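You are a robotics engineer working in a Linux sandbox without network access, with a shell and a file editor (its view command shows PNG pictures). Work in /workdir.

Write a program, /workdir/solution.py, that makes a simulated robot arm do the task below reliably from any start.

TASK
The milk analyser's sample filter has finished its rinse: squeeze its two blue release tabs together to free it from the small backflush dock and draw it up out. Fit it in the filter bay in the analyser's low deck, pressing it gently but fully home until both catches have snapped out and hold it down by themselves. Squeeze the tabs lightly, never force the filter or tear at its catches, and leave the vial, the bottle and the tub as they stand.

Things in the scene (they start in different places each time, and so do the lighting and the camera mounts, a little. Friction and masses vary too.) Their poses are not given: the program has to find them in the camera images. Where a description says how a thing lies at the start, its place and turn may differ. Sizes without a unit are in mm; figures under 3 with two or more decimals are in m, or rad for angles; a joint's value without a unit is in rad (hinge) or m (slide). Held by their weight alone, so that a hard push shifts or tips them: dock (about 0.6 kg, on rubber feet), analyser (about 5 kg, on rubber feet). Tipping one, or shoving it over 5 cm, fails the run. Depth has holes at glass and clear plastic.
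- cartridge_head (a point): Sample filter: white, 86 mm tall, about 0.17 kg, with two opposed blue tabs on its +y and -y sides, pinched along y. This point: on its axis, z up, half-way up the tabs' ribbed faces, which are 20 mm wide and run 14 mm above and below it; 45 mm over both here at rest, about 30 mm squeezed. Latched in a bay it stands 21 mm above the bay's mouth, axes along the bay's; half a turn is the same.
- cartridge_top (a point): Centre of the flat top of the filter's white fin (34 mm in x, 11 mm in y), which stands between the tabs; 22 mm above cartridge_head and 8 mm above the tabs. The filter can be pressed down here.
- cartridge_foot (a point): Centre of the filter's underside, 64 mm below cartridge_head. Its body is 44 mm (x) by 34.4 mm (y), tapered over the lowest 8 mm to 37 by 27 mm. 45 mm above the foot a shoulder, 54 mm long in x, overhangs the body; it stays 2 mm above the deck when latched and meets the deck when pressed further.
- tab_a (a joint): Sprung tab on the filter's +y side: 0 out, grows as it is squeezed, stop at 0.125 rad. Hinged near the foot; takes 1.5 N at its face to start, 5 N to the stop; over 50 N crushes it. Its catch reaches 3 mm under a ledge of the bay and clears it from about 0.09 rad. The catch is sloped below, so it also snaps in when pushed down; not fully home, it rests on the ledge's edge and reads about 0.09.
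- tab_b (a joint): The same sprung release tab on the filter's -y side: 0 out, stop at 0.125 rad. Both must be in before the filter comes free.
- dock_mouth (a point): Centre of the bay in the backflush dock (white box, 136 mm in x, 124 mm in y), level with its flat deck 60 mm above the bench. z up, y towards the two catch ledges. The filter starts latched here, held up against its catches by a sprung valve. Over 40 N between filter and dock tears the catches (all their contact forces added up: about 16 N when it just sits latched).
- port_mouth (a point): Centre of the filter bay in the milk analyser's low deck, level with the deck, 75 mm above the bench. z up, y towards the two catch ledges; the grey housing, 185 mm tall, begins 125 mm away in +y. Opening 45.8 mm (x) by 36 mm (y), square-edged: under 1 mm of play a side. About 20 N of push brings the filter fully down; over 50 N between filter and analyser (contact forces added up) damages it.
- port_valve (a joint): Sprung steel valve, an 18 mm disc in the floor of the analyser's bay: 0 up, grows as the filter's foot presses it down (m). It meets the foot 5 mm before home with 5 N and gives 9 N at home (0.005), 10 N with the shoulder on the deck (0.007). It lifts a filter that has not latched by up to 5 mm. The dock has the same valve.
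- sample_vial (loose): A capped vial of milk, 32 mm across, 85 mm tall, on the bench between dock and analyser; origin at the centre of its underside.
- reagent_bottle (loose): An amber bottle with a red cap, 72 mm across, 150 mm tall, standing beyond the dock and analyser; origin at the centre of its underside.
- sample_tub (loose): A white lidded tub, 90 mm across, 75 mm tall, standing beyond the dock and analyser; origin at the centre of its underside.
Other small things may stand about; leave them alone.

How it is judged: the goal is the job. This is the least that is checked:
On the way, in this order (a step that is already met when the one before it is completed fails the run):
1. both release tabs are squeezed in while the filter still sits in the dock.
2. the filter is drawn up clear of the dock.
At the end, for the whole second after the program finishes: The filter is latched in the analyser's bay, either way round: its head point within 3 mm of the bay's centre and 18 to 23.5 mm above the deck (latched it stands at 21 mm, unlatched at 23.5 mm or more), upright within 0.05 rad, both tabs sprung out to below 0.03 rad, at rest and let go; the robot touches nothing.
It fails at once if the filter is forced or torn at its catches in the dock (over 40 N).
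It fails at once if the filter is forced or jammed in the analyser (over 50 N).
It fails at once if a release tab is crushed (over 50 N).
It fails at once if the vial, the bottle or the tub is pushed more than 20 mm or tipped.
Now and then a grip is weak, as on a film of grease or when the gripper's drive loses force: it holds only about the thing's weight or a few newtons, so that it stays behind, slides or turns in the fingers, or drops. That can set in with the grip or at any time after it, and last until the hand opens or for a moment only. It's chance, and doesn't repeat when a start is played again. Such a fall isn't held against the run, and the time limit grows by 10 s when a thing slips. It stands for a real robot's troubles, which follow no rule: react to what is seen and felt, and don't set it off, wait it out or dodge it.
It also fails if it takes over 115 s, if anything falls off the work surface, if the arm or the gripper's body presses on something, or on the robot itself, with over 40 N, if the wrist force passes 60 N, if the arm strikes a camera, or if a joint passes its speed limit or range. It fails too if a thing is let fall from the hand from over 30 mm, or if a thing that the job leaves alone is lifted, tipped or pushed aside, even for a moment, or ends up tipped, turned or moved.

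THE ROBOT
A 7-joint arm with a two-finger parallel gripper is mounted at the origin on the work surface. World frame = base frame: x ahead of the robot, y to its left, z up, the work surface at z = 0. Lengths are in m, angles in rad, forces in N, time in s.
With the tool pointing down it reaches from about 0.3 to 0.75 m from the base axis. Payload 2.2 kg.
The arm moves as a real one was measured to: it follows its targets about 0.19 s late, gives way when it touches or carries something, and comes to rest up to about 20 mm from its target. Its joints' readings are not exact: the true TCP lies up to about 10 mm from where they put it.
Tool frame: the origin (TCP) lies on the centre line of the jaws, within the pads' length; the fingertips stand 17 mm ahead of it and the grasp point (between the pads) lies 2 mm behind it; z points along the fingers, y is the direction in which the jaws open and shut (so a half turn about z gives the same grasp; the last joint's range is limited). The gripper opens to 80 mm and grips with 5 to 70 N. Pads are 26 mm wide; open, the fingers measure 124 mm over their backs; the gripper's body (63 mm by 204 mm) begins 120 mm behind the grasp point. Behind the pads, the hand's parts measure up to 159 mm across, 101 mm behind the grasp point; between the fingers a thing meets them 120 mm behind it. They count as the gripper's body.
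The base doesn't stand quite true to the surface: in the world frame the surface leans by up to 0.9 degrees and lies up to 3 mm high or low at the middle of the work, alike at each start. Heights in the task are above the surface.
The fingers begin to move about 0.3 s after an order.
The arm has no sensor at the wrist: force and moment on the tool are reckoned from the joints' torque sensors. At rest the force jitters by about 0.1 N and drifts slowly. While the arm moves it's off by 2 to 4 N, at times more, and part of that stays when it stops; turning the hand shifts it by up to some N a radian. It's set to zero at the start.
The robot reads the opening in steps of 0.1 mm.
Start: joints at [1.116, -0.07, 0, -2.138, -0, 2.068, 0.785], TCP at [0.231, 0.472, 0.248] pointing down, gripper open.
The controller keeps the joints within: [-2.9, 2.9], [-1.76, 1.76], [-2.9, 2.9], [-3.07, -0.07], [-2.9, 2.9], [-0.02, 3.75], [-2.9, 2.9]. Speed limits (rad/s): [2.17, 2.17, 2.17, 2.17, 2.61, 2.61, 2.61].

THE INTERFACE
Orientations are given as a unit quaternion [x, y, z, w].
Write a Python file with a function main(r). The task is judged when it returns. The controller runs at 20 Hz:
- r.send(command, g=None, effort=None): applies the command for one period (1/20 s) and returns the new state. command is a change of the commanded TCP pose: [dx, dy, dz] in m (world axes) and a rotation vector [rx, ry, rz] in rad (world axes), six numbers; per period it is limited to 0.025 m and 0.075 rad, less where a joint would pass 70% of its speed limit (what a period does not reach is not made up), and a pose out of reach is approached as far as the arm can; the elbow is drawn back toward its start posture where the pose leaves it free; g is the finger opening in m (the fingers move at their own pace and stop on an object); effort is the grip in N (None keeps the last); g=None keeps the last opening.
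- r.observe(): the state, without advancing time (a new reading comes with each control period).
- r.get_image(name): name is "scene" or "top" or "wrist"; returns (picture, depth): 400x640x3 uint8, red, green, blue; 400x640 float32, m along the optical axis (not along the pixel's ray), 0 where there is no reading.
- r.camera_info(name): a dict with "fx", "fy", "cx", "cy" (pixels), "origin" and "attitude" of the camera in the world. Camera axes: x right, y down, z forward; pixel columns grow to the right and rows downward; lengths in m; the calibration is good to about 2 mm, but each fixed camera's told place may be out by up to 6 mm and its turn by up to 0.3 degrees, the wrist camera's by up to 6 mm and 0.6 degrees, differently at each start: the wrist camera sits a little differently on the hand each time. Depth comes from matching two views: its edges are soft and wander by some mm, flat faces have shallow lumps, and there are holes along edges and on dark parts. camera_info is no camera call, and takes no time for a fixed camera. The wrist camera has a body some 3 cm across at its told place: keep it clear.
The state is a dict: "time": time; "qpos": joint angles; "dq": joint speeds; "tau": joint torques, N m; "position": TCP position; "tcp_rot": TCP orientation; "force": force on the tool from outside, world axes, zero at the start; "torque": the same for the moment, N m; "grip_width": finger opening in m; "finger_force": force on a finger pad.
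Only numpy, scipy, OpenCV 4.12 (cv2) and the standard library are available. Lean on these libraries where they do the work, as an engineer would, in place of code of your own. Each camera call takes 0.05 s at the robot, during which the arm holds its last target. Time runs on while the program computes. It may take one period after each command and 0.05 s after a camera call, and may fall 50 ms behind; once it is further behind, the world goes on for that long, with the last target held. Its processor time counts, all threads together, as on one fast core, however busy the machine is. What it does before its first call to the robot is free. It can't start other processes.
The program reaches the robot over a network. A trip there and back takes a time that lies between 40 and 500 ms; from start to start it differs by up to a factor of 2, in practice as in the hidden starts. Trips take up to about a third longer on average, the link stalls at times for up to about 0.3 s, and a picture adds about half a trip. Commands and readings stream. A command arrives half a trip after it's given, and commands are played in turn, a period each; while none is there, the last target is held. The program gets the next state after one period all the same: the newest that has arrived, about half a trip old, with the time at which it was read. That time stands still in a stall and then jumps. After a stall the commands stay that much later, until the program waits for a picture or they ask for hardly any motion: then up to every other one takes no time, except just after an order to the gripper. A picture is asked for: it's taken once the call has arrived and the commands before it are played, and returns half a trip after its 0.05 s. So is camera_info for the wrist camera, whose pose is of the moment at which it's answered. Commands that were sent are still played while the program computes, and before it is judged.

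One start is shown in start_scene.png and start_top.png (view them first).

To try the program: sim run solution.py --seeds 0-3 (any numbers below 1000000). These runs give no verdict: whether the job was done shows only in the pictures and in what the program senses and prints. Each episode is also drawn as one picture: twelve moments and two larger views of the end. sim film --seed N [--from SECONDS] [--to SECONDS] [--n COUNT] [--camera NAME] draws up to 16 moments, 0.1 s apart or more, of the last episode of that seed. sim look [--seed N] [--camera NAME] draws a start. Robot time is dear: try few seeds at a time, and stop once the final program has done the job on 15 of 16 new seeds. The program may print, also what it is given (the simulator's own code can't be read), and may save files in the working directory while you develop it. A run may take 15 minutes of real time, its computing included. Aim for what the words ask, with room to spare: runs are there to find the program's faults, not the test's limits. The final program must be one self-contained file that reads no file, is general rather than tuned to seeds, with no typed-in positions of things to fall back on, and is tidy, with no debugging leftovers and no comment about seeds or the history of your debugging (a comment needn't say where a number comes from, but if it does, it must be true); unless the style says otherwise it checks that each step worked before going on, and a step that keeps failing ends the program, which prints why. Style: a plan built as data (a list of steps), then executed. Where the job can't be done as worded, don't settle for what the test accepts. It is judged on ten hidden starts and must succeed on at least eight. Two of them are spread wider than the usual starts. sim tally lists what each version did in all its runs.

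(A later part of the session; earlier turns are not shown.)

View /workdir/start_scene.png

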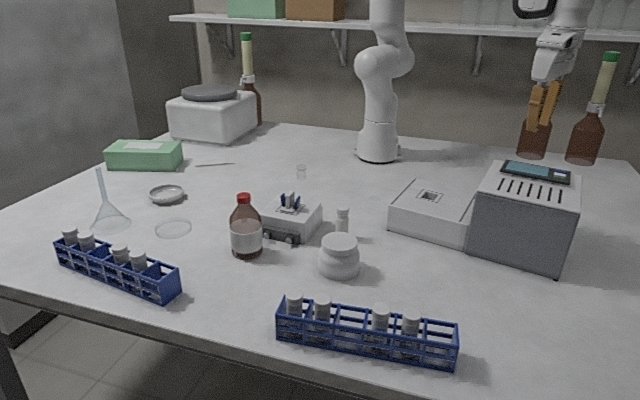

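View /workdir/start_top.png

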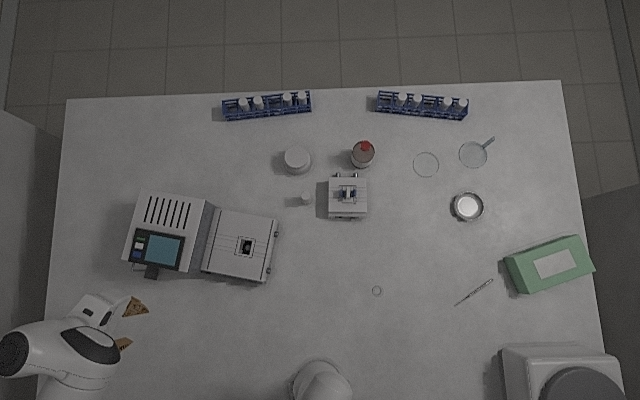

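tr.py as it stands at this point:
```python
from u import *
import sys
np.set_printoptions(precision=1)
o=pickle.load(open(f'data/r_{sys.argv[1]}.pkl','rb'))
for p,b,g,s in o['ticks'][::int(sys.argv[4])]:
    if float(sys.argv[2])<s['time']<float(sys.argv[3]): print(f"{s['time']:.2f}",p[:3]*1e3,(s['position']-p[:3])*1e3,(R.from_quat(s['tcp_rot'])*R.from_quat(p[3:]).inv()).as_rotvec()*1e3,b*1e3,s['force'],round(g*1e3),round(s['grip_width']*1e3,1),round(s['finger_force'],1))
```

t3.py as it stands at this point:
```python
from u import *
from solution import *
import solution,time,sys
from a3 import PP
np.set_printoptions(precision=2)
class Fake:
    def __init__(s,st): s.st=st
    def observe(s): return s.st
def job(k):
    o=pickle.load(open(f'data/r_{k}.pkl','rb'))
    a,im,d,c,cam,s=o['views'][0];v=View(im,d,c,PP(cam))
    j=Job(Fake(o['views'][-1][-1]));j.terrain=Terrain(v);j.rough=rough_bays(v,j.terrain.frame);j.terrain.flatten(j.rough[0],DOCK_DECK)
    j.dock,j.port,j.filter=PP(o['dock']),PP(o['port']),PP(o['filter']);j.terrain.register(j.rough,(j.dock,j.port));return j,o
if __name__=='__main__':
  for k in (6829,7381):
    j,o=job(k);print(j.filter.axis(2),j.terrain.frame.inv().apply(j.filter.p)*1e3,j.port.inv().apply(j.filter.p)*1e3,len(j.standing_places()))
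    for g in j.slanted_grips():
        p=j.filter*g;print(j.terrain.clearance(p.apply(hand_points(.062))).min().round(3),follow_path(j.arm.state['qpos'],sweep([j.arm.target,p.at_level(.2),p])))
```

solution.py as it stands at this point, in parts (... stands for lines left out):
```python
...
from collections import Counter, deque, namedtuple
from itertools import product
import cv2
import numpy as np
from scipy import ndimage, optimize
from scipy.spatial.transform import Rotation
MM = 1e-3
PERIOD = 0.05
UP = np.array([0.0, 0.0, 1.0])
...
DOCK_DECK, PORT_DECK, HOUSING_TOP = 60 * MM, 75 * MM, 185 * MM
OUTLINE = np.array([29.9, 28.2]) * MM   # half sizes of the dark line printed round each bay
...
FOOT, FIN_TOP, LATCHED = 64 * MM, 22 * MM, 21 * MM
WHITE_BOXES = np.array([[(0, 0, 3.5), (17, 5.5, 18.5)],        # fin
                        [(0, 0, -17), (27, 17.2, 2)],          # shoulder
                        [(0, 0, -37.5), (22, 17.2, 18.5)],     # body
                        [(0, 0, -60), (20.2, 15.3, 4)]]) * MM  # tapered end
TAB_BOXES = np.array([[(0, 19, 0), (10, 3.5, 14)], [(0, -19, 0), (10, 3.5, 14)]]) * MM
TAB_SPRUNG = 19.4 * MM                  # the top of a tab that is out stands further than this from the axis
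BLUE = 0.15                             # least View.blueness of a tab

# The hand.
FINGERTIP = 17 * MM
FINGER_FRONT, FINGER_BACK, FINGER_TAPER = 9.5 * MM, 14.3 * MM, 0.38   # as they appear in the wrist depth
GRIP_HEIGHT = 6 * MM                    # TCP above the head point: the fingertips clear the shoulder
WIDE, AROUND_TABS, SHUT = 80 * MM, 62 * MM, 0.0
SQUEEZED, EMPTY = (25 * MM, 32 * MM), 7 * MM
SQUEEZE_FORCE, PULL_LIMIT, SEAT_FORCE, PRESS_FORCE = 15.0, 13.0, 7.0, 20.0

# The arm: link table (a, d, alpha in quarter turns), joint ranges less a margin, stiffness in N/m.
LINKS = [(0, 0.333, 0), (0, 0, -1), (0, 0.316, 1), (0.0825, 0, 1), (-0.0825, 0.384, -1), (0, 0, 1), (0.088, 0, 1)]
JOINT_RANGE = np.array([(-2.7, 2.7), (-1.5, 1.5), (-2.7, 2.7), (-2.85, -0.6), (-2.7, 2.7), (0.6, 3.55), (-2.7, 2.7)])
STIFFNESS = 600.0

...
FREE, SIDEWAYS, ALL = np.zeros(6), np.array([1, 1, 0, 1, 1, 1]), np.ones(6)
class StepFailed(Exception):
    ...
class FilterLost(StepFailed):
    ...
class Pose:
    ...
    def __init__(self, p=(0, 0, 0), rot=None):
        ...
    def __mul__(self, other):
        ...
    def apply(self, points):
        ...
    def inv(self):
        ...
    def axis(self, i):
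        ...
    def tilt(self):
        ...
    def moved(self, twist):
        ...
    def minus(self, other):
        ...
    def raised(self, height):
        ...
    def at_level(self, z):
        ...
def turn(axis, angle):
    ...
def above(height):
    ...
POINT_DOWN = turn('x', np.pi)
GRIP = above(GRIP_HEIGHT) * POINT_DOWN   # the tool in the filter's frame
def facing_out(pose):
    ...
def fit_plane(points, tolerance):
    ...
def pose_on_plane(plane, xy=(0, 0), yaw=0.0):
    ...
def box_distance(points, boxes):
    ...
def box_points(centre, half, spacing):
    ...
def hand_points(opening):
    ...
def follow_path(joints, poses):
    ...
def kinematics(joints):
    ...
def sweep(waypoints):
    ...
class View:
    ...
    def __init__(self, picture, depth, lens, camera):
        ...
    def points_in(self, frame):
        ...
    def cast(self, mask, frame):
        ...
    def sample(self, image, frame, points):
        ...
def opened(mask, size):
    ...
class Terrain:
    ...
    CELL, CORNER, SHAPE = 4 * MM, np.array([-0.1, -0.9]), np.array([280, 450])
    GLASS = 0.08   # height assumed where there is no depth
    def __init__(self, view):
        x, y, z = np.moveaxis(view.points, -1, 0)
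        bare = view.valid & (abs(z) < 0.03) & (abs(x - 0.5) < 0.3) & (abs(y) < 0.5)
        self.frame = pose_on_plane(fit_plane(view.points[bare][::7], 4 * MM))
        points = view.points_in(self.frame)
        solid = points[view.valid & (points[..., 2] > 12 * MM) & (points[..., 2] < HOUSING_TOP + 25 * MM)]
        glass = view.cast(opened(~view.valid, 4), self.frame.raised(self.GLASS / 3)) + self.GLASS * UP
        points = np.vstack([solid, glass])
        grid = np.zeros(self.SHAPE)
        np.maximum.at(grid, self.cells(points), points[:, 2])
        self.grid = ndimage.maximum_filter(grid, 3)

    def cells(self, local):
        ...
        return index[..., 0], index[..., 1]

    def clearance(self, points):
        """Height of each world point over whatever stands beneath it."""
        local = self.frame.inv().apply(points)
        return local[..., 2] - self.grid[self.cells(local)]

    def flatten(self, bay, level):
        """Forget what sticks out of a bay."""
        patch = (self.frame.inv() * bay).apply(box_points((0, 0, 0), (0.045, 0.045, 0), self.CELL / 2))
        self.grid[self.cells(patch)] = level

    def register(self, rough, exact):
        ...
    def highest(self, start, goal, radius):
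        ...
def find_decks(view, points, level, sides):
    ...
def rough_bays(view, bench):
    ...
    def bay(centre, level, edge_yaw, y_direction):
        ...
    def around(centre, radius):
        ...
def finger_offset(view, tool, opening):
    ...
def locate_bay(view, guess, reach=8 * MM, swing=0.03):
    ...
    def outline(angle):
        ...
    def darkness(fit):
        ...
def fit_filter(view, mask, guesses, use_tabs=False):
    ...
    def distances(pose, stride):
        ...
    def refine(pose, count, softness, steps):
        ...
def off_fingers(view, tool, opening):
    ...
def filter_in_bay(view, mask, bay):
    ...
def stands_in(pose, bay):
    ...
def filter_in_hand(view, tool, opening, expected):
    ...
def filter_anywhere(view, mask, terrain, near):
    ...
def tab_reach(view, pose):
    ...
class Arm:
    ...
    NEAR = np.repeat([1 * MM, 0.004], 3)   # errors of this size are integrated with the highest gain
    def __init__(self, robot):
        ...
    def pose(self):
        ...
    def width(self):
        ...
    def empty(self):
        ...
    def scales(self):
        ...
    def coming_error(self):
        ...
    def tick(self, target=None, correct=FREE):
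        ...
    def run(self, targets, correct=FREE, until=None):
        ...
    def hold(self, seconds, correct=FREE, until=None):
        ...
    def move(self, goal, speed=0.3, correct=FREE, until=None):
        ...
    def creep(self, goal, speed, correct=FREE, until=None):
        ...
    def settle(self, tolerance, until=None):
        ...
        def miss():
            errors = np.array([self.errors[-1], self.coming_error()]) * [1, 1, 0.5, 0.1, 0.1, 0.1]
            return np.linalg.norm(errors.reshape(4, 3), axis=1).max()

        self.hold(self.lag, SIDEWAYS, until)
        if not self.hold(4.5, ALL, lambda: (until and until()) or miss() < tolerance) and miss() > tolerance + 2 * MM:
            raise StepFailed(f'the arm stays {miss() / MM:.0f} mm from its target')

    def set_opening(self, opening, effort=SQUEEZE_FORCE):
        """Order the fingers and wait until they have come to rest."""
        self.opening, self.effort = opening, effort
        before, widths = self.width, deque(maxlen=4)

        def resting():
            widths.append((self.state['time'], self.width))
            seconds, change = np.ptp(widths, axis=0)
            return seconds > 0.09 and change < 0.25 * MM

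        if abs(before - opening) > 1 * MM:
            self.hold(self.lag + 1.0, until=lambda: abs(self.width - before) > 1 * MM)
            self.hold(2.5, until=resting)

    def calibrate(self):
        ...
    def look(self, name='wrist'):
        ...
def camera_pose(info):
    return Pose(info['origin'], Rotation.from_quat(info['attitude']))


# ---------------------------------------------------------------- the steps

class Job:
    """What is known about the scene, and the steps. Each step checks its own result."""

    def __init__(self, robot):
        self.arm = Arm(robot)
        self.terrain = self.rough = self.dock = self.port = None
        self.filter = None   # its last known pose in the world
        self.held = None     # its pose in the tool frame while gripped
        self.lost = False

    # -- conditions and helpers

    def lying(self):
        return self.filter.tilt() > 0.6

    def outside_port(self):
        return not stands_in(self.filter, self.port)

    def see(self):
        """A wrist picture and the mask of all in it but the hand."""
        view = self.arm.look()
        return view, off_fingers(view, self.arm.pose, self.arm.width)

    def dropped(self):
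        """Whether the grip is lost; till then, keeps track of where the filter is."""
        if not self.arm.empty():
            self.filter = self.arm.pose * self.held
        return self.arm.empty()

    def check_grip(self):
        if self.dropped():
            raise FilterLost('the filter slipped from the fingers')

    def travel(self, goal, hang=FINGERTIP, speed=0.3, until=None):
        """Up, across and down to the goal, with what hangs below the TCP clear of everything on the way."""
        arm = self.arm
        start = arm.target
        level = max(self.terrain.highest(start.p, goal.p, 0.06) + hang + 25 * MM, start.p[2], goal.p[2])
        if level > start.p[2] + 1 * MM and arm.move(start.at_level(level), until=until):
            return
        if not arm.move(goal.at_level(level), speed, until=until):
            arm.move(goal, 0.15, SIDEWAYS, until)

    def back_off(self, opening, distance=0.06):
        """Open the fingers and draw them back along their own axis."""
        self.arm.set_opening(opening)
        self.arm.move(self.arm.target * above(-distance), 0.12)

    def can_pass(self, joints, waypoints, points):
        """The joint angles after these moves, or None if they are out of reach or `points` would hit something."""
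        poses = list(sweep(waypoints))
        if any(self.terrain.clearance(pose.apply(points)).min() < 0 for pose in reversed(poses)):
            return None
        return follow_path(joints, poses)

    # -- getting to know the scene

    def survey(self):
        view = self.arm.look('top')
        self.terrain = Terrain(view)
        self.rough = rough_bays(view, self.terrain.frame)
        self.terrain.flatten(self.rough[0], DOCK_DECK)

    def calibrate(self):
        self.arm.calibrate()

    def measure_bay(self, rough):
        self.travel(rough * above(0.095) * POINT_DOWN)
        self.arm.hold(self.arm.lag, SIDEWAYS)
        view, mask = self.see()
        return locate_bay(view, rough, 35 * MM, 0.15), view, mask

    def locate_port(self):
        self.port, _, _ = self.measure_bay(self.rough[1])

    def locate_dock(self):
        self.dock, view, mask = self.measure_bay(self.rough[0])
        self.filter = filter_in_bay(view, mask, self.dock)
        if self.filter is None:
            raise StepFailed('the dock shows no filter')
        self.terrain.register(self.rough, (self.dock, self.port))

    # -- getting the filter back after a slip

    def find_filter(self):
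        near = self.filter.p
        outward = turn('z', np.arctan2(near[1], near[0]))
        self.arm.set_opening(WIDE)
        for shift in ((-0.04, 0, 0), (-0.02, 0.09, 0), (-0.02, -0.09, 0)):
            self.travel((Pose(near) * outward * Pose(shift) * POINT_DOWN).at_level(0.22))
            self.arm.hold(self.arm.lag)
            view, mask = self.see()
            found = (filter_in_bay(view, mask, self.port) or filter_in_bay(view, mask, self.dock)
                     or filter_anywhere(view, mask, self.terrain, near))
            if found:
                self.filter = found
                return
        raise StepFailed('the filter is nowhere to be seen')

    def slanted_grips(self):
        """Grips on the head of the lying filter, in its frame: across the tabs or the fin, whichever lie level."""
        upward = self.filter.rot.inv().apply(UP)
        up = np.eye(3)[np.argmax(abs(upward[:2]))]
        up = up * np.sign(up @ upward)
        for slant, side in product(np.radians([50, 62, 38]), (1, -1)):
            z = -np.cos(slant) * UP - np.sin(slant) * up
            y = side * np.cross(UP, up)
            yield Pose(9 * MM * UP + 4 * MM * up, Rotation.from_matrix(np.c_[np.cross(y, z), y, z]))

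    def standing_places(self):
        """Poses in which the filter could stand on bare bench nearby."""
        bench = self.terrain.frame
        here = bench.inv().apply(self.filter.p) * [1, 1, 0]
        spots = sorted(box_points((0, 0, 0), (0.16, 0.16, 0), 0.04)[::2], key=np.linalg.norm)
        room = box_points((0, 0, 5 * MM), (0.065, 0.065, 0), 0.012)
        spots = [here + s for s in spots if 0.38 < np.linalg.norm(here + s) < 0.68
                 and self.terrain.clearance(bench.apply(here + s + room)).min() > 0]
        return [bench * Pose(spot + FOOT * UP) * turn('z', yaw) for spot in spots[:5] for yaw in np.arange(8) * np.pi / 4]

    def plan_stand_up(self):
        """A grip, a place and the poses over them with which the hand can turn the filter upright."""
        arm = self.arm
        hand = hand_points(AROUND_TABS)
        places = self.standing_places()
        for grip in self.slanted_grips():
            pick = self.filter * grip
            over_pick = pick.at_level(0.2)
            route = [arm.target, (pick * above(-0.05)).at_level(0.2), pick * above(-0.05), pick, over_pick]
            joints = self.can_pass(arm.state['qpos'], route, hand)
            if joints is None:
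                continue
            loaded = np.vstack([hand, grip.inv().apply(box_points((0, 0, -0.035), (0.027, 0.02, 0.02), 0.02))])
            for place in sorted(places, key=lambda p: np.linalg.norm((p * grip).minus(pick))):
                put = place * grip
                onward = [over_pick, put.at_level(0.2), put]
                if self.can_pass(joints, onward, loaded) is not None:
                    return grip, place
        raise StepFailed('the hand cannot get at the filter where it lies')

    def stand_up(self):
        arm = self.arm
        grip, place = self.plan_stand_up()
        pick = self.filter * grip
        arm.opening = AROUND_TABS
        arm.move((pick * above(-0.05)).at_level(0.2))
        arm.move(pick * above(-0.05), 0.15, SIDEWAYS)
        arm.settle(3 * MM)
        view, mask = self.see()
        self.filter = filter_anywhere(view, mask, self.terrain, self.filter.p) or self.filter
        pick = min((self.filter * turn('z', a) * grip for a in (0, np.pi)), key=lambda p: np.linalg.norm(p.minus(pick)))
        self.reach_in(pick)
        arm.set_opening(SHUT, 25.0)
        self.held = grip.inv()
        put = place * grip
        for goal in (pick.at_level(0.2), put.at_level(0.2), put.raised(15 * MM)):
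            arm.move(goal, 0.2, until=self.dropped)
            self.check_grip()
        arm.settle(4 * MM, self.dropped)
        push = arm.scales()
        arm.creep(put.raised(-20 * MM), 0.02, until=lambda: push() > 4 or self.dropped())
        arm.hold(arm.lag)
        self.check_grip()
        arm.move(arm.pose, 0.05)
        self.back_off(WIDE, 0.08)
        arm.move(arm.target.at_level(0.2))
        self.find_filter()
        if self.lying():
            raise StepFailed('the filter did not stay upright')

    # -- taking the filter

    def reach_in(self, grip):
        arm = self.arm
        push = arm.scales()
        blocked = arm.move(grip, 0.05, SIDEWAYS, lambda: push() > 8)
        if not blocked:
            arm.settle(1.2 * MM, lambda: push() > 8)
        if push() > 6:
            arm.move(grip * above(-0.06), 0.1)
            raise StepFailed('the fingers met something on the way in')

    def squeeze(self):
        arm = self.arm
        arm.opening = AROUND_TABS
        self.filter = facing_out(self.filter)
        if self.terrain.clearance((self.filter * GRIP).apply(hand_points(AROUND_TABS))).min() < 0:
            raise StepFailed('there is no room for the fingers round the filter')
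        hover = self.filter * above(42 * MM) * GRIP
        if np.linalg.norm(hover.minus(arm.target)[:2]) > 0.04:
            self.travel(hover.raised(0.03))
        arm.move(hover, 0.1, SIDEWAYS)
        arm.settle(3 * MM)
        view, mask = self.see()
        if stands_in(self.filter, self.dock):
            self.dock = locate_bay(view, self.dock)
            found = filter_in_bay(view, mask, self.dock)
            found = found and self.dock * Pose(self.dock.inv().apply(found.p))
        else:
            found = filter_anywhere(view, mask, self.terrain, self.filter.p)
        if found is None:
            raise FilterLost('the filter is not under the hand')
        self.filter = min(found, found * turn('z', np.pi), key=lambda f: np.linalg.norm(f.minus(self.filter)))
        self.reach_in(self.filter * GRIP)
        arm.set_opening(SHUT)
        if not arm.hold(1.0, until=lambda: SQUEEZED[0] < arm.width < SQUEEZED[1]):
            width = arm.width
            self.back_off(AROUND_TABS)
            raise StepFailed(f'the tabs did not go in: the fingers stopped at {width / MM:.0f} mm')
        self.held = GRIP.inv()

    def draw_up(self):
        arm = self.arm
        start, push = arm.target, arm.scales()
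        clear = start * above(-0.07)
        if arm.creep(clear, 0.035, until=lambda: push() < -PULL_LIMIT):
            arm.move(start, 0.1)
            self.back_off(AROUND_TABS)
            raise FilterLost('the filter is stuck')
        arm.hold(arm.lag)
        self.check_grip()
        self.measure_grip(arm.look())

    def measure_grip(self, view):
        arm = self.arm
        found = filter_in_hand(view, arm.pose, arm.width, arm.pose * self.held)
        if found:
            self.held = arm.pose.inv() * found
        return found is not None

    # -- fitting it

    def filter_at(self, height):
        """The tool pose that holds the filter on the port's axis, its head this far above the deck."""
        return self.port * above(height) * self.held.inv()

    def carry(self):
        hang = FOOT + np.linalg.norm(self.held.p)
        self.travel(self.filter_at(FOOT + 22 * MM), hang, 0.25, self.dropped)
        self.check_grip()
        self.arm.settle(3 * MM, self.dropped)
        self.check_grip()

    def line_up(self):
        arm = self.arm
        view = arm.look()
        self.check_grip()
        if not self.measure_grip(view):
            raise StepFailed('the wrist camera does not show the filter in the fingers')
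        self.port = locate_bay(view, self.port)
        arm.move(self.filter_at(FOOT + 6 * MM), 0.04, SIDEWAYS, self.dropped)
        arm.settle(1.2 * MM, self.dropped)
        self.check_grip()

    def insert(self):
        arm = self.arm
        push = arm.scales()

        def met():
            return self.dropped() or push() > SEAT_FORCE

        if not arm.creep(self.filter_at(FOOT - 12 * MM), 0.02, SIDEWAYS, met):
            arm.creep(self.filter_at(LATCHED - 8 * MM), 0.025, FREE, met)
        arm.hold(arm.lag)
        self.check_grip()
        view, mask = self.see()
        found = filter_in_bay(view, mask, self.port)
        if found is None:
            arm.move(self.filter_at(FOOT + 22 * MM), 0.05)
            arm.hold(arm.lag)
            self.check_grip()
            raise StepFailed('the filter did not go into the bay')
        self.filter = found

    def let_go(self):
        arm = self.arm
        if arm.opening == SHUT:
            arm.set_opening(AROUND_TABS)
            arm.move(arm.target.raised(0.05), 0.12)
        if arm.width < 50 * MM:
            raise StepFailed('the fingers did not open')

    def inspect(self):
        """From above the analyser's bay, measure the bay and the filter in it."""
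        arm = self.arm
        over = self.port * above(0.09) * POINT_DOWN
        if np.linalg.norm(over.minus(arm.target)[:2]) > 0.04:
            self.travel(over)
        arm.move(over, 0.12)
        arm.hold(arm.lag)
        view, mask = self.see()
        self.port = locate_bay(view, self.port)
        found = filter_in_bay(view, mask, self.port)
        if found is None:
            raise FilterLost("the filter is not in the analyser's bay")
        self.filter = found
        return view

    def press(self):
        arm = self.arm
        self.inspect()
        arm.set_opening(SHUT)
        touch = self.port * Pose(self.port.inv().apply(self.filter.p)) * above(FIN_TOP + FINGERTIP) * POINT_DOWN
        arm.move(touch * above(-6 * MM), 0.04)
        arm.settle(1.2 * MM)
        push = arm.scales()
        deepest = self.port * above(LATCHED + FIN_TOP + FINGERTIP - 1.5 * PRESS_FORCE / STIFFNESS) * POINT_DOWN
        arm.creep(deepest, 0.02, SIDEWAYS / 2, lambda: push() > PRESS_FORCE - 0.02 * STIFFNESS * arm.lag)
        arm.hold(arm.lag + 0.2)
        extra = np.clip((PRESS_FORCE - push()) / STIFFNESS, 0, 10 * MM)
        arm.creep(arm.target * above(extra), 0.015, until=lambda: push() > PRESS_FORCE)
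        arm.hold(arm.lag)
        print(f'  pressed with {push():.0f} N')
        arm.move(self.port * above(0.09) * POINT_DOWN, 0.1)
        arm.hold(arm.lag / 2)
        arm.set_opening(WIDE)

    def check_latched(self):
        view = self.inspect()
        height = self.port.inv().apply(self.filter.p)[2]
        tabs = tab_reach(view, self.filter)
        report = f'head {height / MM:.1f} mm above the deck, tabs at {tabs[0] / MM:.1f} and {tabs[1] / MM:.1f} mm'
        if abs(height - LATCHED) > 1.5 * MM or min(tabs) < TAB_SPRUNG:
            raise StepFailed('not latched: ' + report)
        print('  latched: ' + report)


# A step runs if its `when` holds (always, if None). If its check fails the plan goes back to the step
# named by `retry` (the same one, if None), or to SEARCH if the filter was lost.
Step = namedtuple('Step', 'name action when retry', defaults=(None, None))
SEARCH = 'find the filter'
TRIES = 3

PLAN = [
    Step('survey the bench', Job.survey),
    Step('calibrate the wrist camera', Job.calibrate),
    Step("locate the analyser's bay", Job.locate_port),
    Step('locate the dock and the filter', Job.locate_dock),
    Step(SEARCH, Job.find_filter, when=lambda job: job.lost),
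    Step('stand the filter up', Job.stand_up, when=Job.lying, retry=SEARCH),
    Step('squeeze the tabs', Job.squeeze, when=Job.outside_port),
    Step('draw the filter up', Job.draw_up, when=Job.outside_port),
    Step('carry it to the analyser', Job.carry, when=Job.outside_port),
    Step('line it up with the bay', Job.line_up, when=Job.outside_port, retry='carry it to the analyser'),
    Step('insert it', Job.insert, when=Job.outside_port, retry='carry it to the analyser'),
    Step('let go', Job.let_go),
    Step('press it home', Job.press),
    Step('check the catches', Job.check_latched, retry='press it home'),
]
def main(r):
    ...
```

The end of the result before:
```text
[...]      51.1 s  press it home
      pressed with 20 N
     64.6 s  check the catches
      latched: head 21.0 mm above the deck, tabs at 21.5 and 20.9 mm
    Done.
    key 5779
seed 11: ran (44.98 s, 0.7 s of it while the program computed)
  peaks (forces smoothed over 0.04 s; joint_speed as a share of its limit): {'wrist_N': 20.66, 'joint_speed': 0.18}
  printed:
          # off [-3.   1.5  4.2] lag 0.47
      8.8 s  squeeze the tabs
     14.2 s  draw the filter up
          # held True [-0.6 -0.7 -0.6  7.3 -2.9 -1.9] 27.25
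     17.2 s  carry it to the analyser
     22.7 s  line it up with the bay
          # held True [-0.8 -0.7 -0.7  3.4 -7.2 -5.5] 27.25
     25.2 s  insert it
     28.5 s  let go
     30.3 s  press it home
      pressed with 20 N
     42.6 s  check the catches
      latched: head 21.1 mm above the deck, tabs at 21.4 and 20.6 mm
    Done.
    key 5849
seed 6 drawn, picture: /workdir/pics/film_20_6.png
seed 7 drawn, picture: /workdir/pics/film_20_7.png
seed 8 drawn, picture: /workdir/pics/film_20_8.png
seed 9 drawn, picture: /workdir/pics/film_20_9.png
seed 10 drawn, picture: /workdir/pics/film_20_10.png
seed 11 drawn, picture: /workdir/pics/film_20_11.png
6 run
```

```bash
cd /workdir; python3 tr.py 5779 25 36.2 5; python3 tr.py 9314 26 32 5
```

```text
25.09 [603.3 137.7 173.8] [ -2.5 -16.2   9.4] [ -0.7 -14.5  -8.8] [  6.3  -7.5  -0.5 -14.8  -1.7  -7.3] [-0.4  0.4 -3. ] 0 27.3 15.0
25.34 [603.3 137.7 173.8] [ 0.9 -5.2  8.8] [  0.5 -13.6   1.4] [  6.4  -6.   -0.5 -14.9   3.1  -6.5] [ 0.3 -0.2 -1.1] 0 27.3 15.0
25.63 [603.3 137.7 173.8] [-1.3 -7.2 -3.1] [-5.4  4.5 -0.4] [  6.3  -5.   -0.5 -13.9   4.4  -6.8] [-0.   1.  -0.9] 0 27.3 15.0
25.90 [603.3 137.7 173.8] [-0.2 -6.4 -6.2] [-9.2  7.1  1.1] [  6.8  -2.6   1.4 -10.8   1.2  -6.9] [-0.3  1.  -1.7] 0 27.3 15.0
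26.12 [603.3 137.7 173.8] [ 0.9 -6.3 -5.4] [-12.2   4.3   1.8] [ 6.6 -1.   3.  -6.6  0.2 -7.6] [ 0.   0.6 -1.9] 0 27.3 15.0
26.27 [603.3 137.7 173.8] [ 1.4 -5.8 -5. ] [-13.8   3.    2.9] [ 6.   0.7  4.3 -1.6  0.2 -8.8] [ 0.4  0.1 -2. ] 0 27.3 15.0
26.66 [603.3 137.7 173.8] [ 3.  -4.3 -3.4] [-17.4  -1.6   5.4] [  5.1   1.1   4.5   4.4   0.5 -11.1] [ 0.5  0.5 -2.4] 0 27.3 15.0
26.87 [603.3 137.7 173.8] [ 3.1 -3.2 -3.1] [-14.9  -1.7   3. ] [  3.9   1.4   5.1  10.2   1.4 -12.6] [-0.8  0.5 -2.5] 0 27.3 15.0
27.15 [603.3 137.7 173.8] [ 2.9 -1.7 -3. ] [-9.4 -0.4 -3.2] [  2.7   1.4   5.9  11.2   1.8 -12.4] [ 0.  -0.1 -1.7] 0 27.3 15.0
27.37 [603.3 137.7 173.8] [ 2.8 -1.4 -3.2] [-4.8  1.1 -9.5] [ 1.8  1.5  7.1 11.2  1.6 -9.6] [-0.3 -0.2 -1.7] 0 27.3 15.0
27.65 [603.3 137.7 173.8] [ 2.6 -0.9 -3.4] [ -2.1   2.2 -13.7] [ 0.9  1.5  8.4 11.2  0.7 -5.1] [ 0.1  0.3 -1.9] 0 27.3 15.0
27.91 [603.3 137.7 173.8] [ 2.4 -0.5 -3.5] [ -2.1   2.5 -14.7] [ 0.1  1.5  9.7 11.3 -0.5  0.3] [ 0.7 -0.2 -1.7] 0 27.3 15.0
27.93 [603.3 137.7 173.8] [ 2.4 -0.4 -3.5] [ -2.2   2.4 -14.7] [-0.7  1.5 11.1 12.5 -1.8  5.9] [ 1.   0.1 -1.8] 0 27.3 15.0
28.35 [603.3 137.7 173.8] [ 2.8  0.1 -1.4] [ -2.1  -0.9 -10.1] [-1.8  1.5 11.3 13.6 -2.   7.7] [ 0.3  0.4 -1.7] 0 27.3 15.0
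28.66 [603.3 137.7 173.8] [3.2 0.4 0.3] [-1.  -3.5 -4.4] [-2.9  1.4 11.3 14.1 -1.1  7.7] [ 0.2  1.2 -2.5] 0 27.3 15.0
28.88 [603.3 137.7 173.8] [3.5 0.6 1.5] [ 0.2 -5.1 -0.8] [-4.2  1.1 10.9 14.1  1.1  7.7] [ 0.1  0.7 -3.2] 0 27.3 15.0
29.15 [603.3 137.7 173.8] [3.5 0.9 2. ] [ 1.3 -5.6  0.1] [-5.6  0.7 10.1 13.8  3.6  7.7] [-0.2  0.3 -2.9] 0 27.3 15.0
29.40 [603.3 137.7 173.8] [3.2 0.9 1.9] [ 1.6 -5.1  0.2] [-6.8  0.3  9.3 13.1  6.2  7.6] [-0.2  0.1 -2.4] 0 27.3 15.0
29.64 [603.3 137.7 173.8] [2.2 0.6 1.2] [ 1.4 -3.3  0.2] [-7.4 -0.   8.9 12.2  7.1  7.5] [-0.2  0.4 -1.8] 0 27.3 15.0
30.57 [602.6 137.6 168.3] [ 0.3 -0.3  5. ] [-0.4 -0.5 -0.6] [-7.2  0.2  8.9 12.5  6.7  7.5] [ 1.1  0.4 -1.2] 0 27.3 15.0
30.86 [601.6 137.4 159.5] [ 1.1 -0.2 13.7] [-0.3 -2.3 -1.6] [-7.   0.4  8.9 12.8  6.3  7.5] [ 1.3  0.6 -0.3] 0 27.3 15.0
31.12 [601.3 137.3 157.2] [-2.6 -0.9 11.8] [-2.   6.  -1.1] [-6.4  0.8  8.9 13.3  4.6  7.5] [ 0.9  1.8 -0.4] 0 27.3 15.0
31.34 [601.3 137.3 157.2] [-7.8 -1.8  6.5] [-4.4 17.4 -0.1] [-4.4  1.4  8.9 15.  -0.1  7.5] [ 1.2  1.2 -0.9] 0 27.3 15.0
31.58 [601.3 137.3 157.2] [-9.4 -2.1  4.9] [-5.1 21.   0.1] [-1.7  2.3  8.2 17.4 -7.3  7.5] [ 0.2  0.8 -1.8] 0 27.3 15.0
31.83 [601.3 137.3 157.2] [-8.9 -1.7  5.1] [-4.2 19.1  0.2] [  1.1   3.    6.7  19.3 -14.5   7.4] [ 1.1  1.  -1.5] 0 27.3 15.0
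32.08 [601.3 137.3 157.2] [-6.7 -1.   5.8] [-1.8 12.   0.2] [  2.5   3.    4.8  19.4 -16.1   7.3] [ 0.7  0.5 -2. ] 0 27.3 15.0
32.34 [601.3 137.3 157.2] [-4.3 -0.3  5.6] [0.7 3.9 0.2] [  2.5   3.    2.7  19.4 -16.1   7.2] [-1.2  0.2 -1.8] 0 27.3 15.0
32.62 [601.3 137.3 157.2] [-3.  -0.2  3. ] [1.1 1.6 0.1] [  2.5   3.    2.1  18.9 -16.1   7.2] [-1.8  0.7 -0.8] 0 27.3 15.0
32.87 [601.3 137.3 157.2] [-2.6 -0.2  1. ] [1.1 1.6 0.1] [  2.8   3.1   2.1  18.3 -16.5   7.2] [-1.   0.4  0.2] 0 27.3 15.0
33.09 [601.3 137.3 157.2] [-2.5 -0.1  0. ] [0.8 1.9 0.2] [  3.5   3.1   2.1  17.9 -17.4   7.1] [-0.6  0.3 -0.1] 0 27.3 15.0
33.36 [601.3 137.3 157.2] [-2.4 -0.1  0.1] [0.5 1.4 0.3] [  4.4   3.1   2.1  17.9 -18.2   7. ] [-1.5  0.4  0.1] 0 27.3 15.0
33.58 [601.3 137.3 157.2] [-2.1 -0.1  0.1] [0.3 0.5 0.4] [  5.1   3.1   2.   17.9 -18.2   6.8] [-0.8  0.2 -0.6] 0 27.3 15.0
33.83 [601.3 137.3 157.2] [-1.8 -0.2 -0. ] [ 0.2 -0.4  0.1] [  5.6   3.2   2.   17.9 -18.1   6.8] [-0.3 -0.  -0.9] 0 27.3 15.0
34.09 [601.3 137.3 157.2] [-1.6 -0.4 -0.3] [-0.1 -0.6 -0.3] [  6.    3.4   2.1  17.9 -17.8   6.8] [-0.1 -0.  -0.2] 0 27.3 15.0
34.37 [601.3 137.3 157.2] [-1.6 -0.5 -0.5] [-0.3 -0.6 -0.4] [  6.6   3.6   2.3  18.  -17.5   7. ] [ 0.1 -0.2  0. ] 0 27.3 15.0
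34.60 [601.3 137.3 157.2] [-1.6 -0.4 -0.6] [-0.3 -0.5 -0.4] [  7.3   3.8   2.6  18.1 -17.4   7.2] [ 0.1 -0.8 -0.2] 0 27.3 15.0
34.83 [601.3 137.3 157.2] [-1.6 -0.3 -0.6] [-0.2 -0.4 -0.4] [  8.1   3.9   2.9  18.2 -17.3   7.4] [ 0.2 -0.5 -0.1] 0 27.3 15.0
35.12 [601.3 137.3 157.2] [-1.7 -0.3 -0.6] [ 0.  -0.4 -0.2] [  8.8   3.9   3.2  18.2 -17.1   7.4] [ 0.1 -0.4  0.1] 0 27.3 15.0
35.29 [601.3 137.3 157.2] [-1.6 -0.4 -0.6] [ 0.  -0.4 -0. ] [  9.5   4.    3.5  18.2 -17.    7.4] [ 0.  -0.6  0.1] 0 27.3 15.0
35.62 [601.3 137.3 157.2] [-1.  -0.5 -0.2] [ 0.3 -1.4 -0. ] [ 10.    4.3   3.7  18.1 -16.6   7.4] [ 0.4 -0.1 -0.3] 0 27.3 15.0
35.83 [601.3 137.3 157.2] [-0.2 -0.3  0. ] [ 0.6 -2.3 -0.1] [ 10.    4.4   3.7  17.9 -15.7   7.4] [ 0.2  0.5 -0.4] 0 27.3 15.0
36.06 [601.3 137.3 161.5] [ 0.6 -0.1 -4.2] [ 0.8 -3.1 -0. ] [  9.9   4.4   3.7  17.7 -14.9   7.5] [-0.1  0.2 -0.7] 0 27.3 15.0
26.56 [586.9  84.1 170. ] [-0.1 -0.2  3.7] [-1.1 -0.2 -8.2] [-3.7  1.3  9.4 16.  -8.2  3.2] [-2.  -1.1 -2.5] 0 27.1 15.0
26.84 [585.8  84.1 161.3] [ 1.  -0.1 12.4] [  0.4  -3.1 -11.1] [-3.4  1.4  9.4 16.9 -8.8  6.3] [-2.1 -1.  -2.2] 0 27.1 15.0
27.12 [585.3  84.1 157.7] [-1.9 -0.5 12.6] [-0.   3.  -7.3] [ -2.7   1.6   9.4  17.3 -10.3   7.3] [-1.6 -1.1 -1.1] 0 27.1 15.0
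27.38 [585.3  84.1 157.7] [-6.4 -1.   7.6] [-1.6 11.7 -2. ] [ -0.8   2.1   9.4  18.3 -14.6   7.3] [-1.1 -1.5 -1.8] 0 27.1 15.0
27.62 [585.3  84.1 157.7] [-7.2 -1.   5.6] [-1.6 10.7 -0.1] [  1.9   2.7   8.6  19.3 -19.6   7.3] [-1.1 -1.4 -1.9] 0 27.1 15.0
27.88 [585.3  84.1 157.7] [-5.6 -0.6  6.1] [-0.5  5.3  0.1] [  3.9   2.9   6.9  19.5 -20.8   7.3] [-2.1 -1.8 -3. ] 0 27.1 15.0
28.12 [585.3  84.1 157.7] [-4.  -0.2  6.2] [0.5 0.2 0.1] [  3.9   2.9   4.4  19.4 -20.8   7.3] [-3.9 -2.  -2.8] 0 27.1 15.0
28.35 [585.3  84.1 157.7] [-3.2 -0.1  4.2] [ 0.7 -0.7  0.1] [  4.    2.9   3.1  19.1 -20.5   7.2] [-2.9 -2.1 -1.3] 0 27.1 15.0
28.62 [585.3  84.1 157.7] [-2.7 -0.1  1.5] [ 0.7 -0.4  0.1] [  4.5   2.9   3.1  18.6 -20.3   7.2] [-2.4 -1.1 -2.5] 0 27.1 15.0
28.88 [585.3  84.1 157.7] [-2.5 -0.   0.2] [0.4 0.2 0.2] [  5.2   2.9   3.1  18.5 -20.3   7.1] [-2.5 -1.8 -2.4] 0 27.1 15.0
29.11 [585.3  84.1 157.7] [-2.5 -0.1  0.2] [0.1 0.1 0.3] [  6.3   3.    3.1  18.5 -20.4   7. ] [-2.3 -1.7 -2.6] 0 27.1 15.0
29.38 [585.3  84.1 157.7] [-2.4 -0.2  0.1] [-0.1 -0.2  0.1] [  7.3   3.    3.   18.5 -20.4   6.9] [-2.4 -1.7 -2.4] 0 27.1 15.0
29.62 [585.3  84.1 157.7] [-2.2 -0.3 -0.1] [-0.1 -0.4 -0.3] [  8.2   3.1   3.   18.5 -20.2   6.9] [-2.3 -2.6 -1.9] 0 27.1 15.0
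29.86 [585.3  84.1 157.7] [-2.1 -0.4 -0.5] [-0.1 -0.5 -0.4] [  9.1   3.3   3.2  18.6 -20.    7.1] [-2.9 -1.9 -2. ] 0 27.1 15.0
30.12 [585.3  84.1 157.7] [-2.1 -0.4 -0.9] [-0.  -0.4 -0.4] [  9.9   3.6   3.6  18.6 -19.7   7.3] [-2.8 -1.9 -2. ] 0 27.1 15.0
30.38 [585.3  84.1 157.7] [-1.6 -0.2 -0.8] [ 0.1 -0.9 -0.2] [ 10.7   3.7   4.1  18.6 -19.5   7.4] [-2.8 -1.2 -2.3] 0 27.1 15.0
30.61 [585.3  84.1 157.7] [-0.5  0.  -0.5] [ 0.4 -2.2 -0. ] [ 10.7   3.7   4.2  18.5 -18.7   7.4] [-2.5 -2.2 -2.5] 0 27.1 15.0
30.88 [585.3  84.1 157.7] [ 0.8  0.2 -0.1] [ 0.6 -3.6  0.1] [ 10.6   3.6   4.2  18.2 -17.2   7.4] [-2.6 -1.5 -1.8] 0 27.1 15.0
31.12 [585.3  84.1 157.7] [ 1.1  0.2 -0. ] [ 0.7 -3.9  0.1] [ 10.    3.5   4.2  17.8 -14.9   7.4] [-2.8 -1.3 -2.3] 0 27.1 15.0
31.38 [585.3  84.1 157.7] [ 1.3  0.2 -0.1] [ 0.6 -3.9  0. ] [  9.4   3.3   4.2  17.4 -12.7   7.3] [-3.4 -1.1 -2.4] 0 27.1 15.0
31.63 [585.3  84.1 157.7] [ 1.3  0.2 -0.2] [ 0.5 -3.8 -0. ] [  8.7   3.3   4.3  17.3 -10.5   7.3] [-3.7 -1.1 -2. ] 0 27.1 15.0
31.83 [585.3  84.1 157.7] [ 1.3  0.1 -0.3] [ 0.5 -3.8 -0. ] [ 8.   3.3  4.5 17.1 -8.5  7.3] [-3.8 -1.2 -2.2] 0 27.1 15.0
```

```bash
cd /workdir; python3 - <<'E'
s=open('/workdir/solution.py').read()
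def rep(a,b):
    global s
    assert s.count(a)==1,a
    s=s.replace(a,b)
def between(a,b,new):
    global s
    i=s.index(a); j=s.index(b,i); s=s[:i]+new+s[j:]
rep("""    def set_opening(self""","""    def take_up_sag(self):
        \"\"\"Count the height at which the arm rests as its target's. The command stays as it is.\"\"\"
        sag = self.target.p[2] - self.pose.p[2]
        self.target = self.target.raised(-sag)
        self.bias[2] += sag

    def set_opening(self""")
rep("""        arm.move(hover, 0.1, SIDEWAYS)
        arm.settle(3 * MM)
""","""        arm.move(hover, 0.05, SIDEWAYS)
        arm.hold(arm.lag + 0.2, SIDEWAYS)
""")
rep("""        push = arm.scales()
        blocked = arm.move(grip, 0.05, SIDEWAYS, lambda: push() > 8)
        if not blocked:
            arm.settle(1.2 * MM, lambda: push() > 8)
        if push() > 6:""","""        arm.take_up_sag()
        push = arm.scales()
        if not arm.move(grip, 0.035, SIDEWAYS, lambda: push() > 8):
            arm.settle(1.5 * MM, lambda: push() > 8)
        if push() > 7:""")
rep("""        self.travel(self.filter_at(FOOT + 22 * MM), hang, 0.25, self.dropped)
        self.check_grip()
        self.arm.settle(3 * MM, self.dropped)
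        self.check_grip()
""","""        self.travel(self.filter_at(FOOT + 50 * MM), hang, 0.25, self.dropped)
        self.check_grip()
        self.arm.move(self.filter_at(FOOT + 30 * MM), 0.03, SIDEWAYS, self.dropped)
        self.arm.hold(self.arm.lag + 0.2, SIDEWAYS, self.dropped)
        self.check_grip()
""")
rep("""        arm.move(self.filter_at(FOOT + 6 * MM), 0.04, SIDEWAYS, self.dropped)
        arm.settle(1.2 * MM, self.dropped)
""","""        arm.take_up_sag()
        arm.creep(self.filter_at(FOOT + 6 * MM), 0.015, SIDEWAYS, self.dropped)
        arm.settle(1.5 * MM, self.dropped)
""")
rep("arm.move(self.filter_at(FOOT + 22 * MM), 0.05)","arm.move(self.filter_at(FOOT + 30 * MM), 0.05)")
rep("""        arm.set_opening(SHUT)
        touch""","""        touch""")
rep("""        arm.move(touch * above(-6 * MM), 0.04)
        arm.settle(1.2 * MM)
""","""        arm.set_opening(SHUT)
        arm.move(touch * above(-14 * MM), 0.05)
        arm.creep(touch * above(-5 * MM), 0.012, SIDEWAYS)
        arm.settle(1.5 * MM)
""")
rep("np.radians([50, 62, 38])","np.radians([55, 75, 40])")
between("    def standing_places","    # -- taking the filter",'''    def open_spots(self, radius):
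        """Places on the bench with this much bare room round them, nearest to the filter first."""
        bench = self.terrain.frame
        here = bench.inv().apply(self.filter.p) * [1, 1, 0]
        spots = bench.apply(here + sorted(box_points((0, 0, 0), (0.24, 0.24, 0), 0.04)[::2], key=np.linalg.norm))
        room = box_points((0, 0, 8 * MM), (radius, radius, 0), 0.012)
        return [Pose(spot, bench.rot) for spot in spots
                if 0.38 < np.linalg.norm(spot) < 0.68 and self.terrain.clearance(spot + room).min() > 0]

    def graspable(self):
        hand = hand_points(AROUND_TABS)
        return any(self.terrain.clearance((self.filter * grip).apply(hand)).min() > 0 for grip in self.slanted_grips())

    def hemmed_in(self):
        return self.lying() and not self.graspable()

    def plan_drag(self):
        """The pose in which the shut fingers touch the top of the lying filter, and the pull that frees it."""
        arm = self.arm
        middle = self.filter * above(-0.035)
        shell = middle.apply(box_points((0, 0, 0), (0.022, 0.017, 0), 0.05))
        contact = Pose(middle.p).at_level(shell[:, 2].max())
        outline = self.filter.apply(box_points((0, 0, -0.021), (0.022, 0.02, 0.043), 0.012))
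        hand = hand_points(SHUT)
        best = None
        for heading, length in product(np.arange(16) * np.pi / 8, (0.06, 0.09)):
            pull = length * np.array([np.cos(heading), np.sin(heading), 0])
            overlaps = [np.mean(self.terrain.clearance(outline + t * pull) < -12 * MM) for t in np.linspace(0, 1, 6)]
            room = self.terrain.room(middle.p + pull) + self.terrain.room(self.filter.p + pull)
            if overlaps[-1] > 0 or (np.diff(overlaps) > 0).any() or (best and room <= best[0]):
                continue
            leaning = contact * turn('z', heading) * turn('y', 0.25)
            touch = facing_out(leaning * turn('z', np.pi / 2) * above(FINGERTIP) * POINT_DOWN)
            route = [arm.target, touch.raised(0.06), touch, Pose(pull) * touch]
            if self.can_pass(arm.state['qpos'], route, hand) is not None:
                best = room, touch, pull
        if best is None:
            raise StepFailed('the filter lies where it can be neither gripped nor drawn away')
        return best[1:]

    def drag_free(self):
        arm = self.arm
        touch, pull = self.plan_drag()
        arm.opening = SHUT
        arm.move(touch.raised(0.06), 0.2)
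        arm.move(touch.raised(12 * MM), 0.08, SIDEWAYS)
        arm.settle(3 * MM)
        push = arm.scales()
        arm.creep(touch.raised(-25 * MM), 0.025, SIDEWAYS, lambda: push() > 3)
        arm.move(Pose(pull) * arm.target, 0.1)
        arm.hold(arm.lag)
        arm.move(arm.target.raised(0.06))
        self.filter = Pose(pull) * self.filter
        self.find_filter()
        if self.hemmed_in():
            raise StepFailed('the filter is still hemmed in')

    def plan_stand_up(self):
        """A grip and a place with which the hand can turn the filter upright."""
        arm = self.arm
        hand = hand_points(AROUND_TABS)
        places = [spot * above(FOOT) * turn('z', yaw)
                  for spot in self.open_spots(0.06)[:18:3] for yaw in np.arange(8) * np.pi / 4]
        for grip in self.slanted_grips():
            pick = self.filter * grip
            near = pick * above(-0.05)
            route = [arm.target, near.at_level(TURNING_LEVEL), near, pick, pick.at_level(TURNING_LEVEL)]
            joints = self.can_pass(arm.state['qpos'], route, hand)
            if joints is None:
                continue
            loaded = np.vstack([hand, grip.inv().apply(box_points((0, 0, -0.035), (0.027, 0.02, 0.02), 0.02))])
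            for place in sorted(places, key=lambda p: np.linalg.norm((p * grip).minus(pick)))[:30]:
                put = place * grip
                onward = [route[-1], put.at_level(TURNING_LEVEL), put, put * above(-0.06)]
                if self.can_pass(joints, onward, loaded) is not None:
                    return grip, place
        raise StepFailed('the arm cannot turn the filter upright from where it lies')

    def stand_up(self):
        arm = self.arm
        grip, place = self.plan_stand_up()
        pick, put = self.filter * grip, place * grip
        arm.opening = AROUND_TABS
        arm.move((pick * above(-0.05)).at_level(TURNING_LEVEL))
        arm.move(pick * above(-0.05), 0.15, SIDEWAYS)
        arm.hold(arm.lag + 0.2, SIDEWAYS)
        self.look_again(filter_anywhere(*self.see(), self.terrain, self.filter.p))
        pick = self.filter * grip
        self.reach_in(pick)
        arm.set_opening(SHUT, LEVER_FORCE)
        self.held = grip.inv()
        for goal in (pick.at_level(TURNING_LEVEL), put.at_level(TURNING_LEVEL)):
            arm.move(goal, until=self.dropped)
            self.check_grip()
        arm.move(put.raised(20 * MM), 0.15, SIDEWAYS, self.dropped)
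        arm.hold(arm.lag + 0.3, SIDEWAYS, self.dropped)
        push = arm.scales()
        arm.creep(put.raised(-25 * MM), 0.025, SIDEWAYS, lambda: push() > 4 or self.dropped())
        self.check_grip()
        arm.move(arm.target.raised(0.025 * arm.lag), 0.05)
        arm.set_opening(WIDE)
        self.filter = place
        arm.move(put * above(-0.06), 0.12)
        arm.move(arm.target.at_level(TURNING_LEVEL))
        self.find_filter()
        if self.lying():
            raise StepFailed('the filter did not stay upright')

''')
rep("""        if found is None:
            raise FilterLost('the filter is not under the hand')
        self.filter = min(found, found * turn('z', np.pi), key=lambda f: np.linalg.norm(f.minus(self.filter)))
""","""        self.look_again(found)
""")
rep("""    def dropped(self):""","""    def look_again(self, found):
        \"\"\"Take over a closer measurement of the filter, keeping which way round it is counted.\"\"\"
        if found is None:
            raise FilterLost('the filter is not under the hand')
        self.filter = min(found, found * turn('z', np.pi), key=lambda f: np.linalg.norm(f.minus(self.filter)))

    def dropped(self):""")
rep("""    def flatten(self""","""    def room(self, point):
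        \"\"\"Distance from a world point to the nearest thing on the bench, seen from above.\"\"\"
        return self.distances[self.cells(self.frame.inv().apply(point))]

    def flatten(self""")
rep("""ndimage.maximum_filter(grid, 3)
""","""ndimage.maximum_filter(grid, 3)
        self.distances = ndimage.distance_transform_edt(self.grid == 0) * self.CELL
""")
rep("SQUEEZE_FORCE, PULL_LIMIT, SEAT_FORCE, PRESS_FORCE = 15.0, 13.0, 7.0, 20.0","""SQUEEZE_FORCE, LEVER_FORCE = 15.0, 22.0   # grip on the hanging filter and on the lying one
PULL_LIMIT, SEAT_FORCE, PRESS_FORCE = 13.0, 7.0, 20.0
TURNING_LEVEL = 0.2                     # TCP height at which the hand turns about and searches""")
rep("POINT_DOWN).at_level(0.22))","POINT_DOWN).at_level(TURNING_LEVEL))")
rep("        self.arm.set_opening(WIDE)\n        for shift","        self.arm.opening = WIDE\n        for shift")
rep("""    Step('stand the filter up'""","""    Step('draw the filter into the open', Job.drag_free, when=Job.hemmed_in, retry=SEARCH),
    Step('stand the filter up'""")
open('/workdir/solution.py','w').write(s)
E
cat > t4.py <<'E'
from t3 import *
from collections import Counter
rng=np.random.default_rng(0);C=Counter();T=[]
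for k in (6829,7381,9456,5779,9314):
    j,o=job(k)
    if k in(6829,7381): print(j.hemmed_in(),j.plan_drag()[1])
    q0=o['views'][2][-1]['qpos']
    n=0
    while n<16:
        p=j.dock.p+(j.port.p-j.dock.p)*rng.uniform(.1,.9)+rng.normal(0,.04,3);p=j.terrain.frame.inv().apply(p);yf=rng.random()<.4
        p[2]=.021 if yf else .03
        f=j.terrain.frame*Pose(p)*turn('z',rng.uniform(0,6.28))*turn('y',np.pi/2-.1)*turn('z',np.pi/2*yf)
        if j.terrain.clearance(f.apply(box_points((0,0,-.021),(.018,.014,.04),.01))).min()<-.012: continue
        n+=1;j.filter=f
        h=(Pose(f.p)*turn('z',np.arctan2(f.p[1],f.p[0]))*Pose((-.04,0,0))*POINT_DOWN).at_level(.2)
        j.arm.state=dict(j.arm.state,qpos=follow_path(q0,sweep([kinematics(q0)[0],h])));j.arm.target=h
        t=time.time();r=''
        try:
            if j.hemmed_in():
                r='drag ';j.filter=Pose(j.plan_drag()[1])*f
                if j.hemmed_in(): r+='still '
            g,pl=j.plan_stand_up();r+='ok'
        except StepFailed as e:
            r+=str(e)[:20];print(r,j.filter.p,j.filter.axis(2))
        C[r]+=1;T.append(time.time()-t)
print(C,np.percentile(T,[50,90,100]))
E
python3 t4.py
```

```text
Traceback (most recent call last):
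  File "/workdir/t4.py", line 6, in <module>
    if k in(6829,7381): print(j.hemmed_in(),j.plan_drag()[1])
                                            ~~~~~~~~~~~^^
  File "/workdir/solution.py", line 762, in plan_drag
    raise StepFailed('the filter lies where it can be neither gripped nor drawn away')
solution.StepFailed: the filter lies where it can be neither gripped nor drawn away
```

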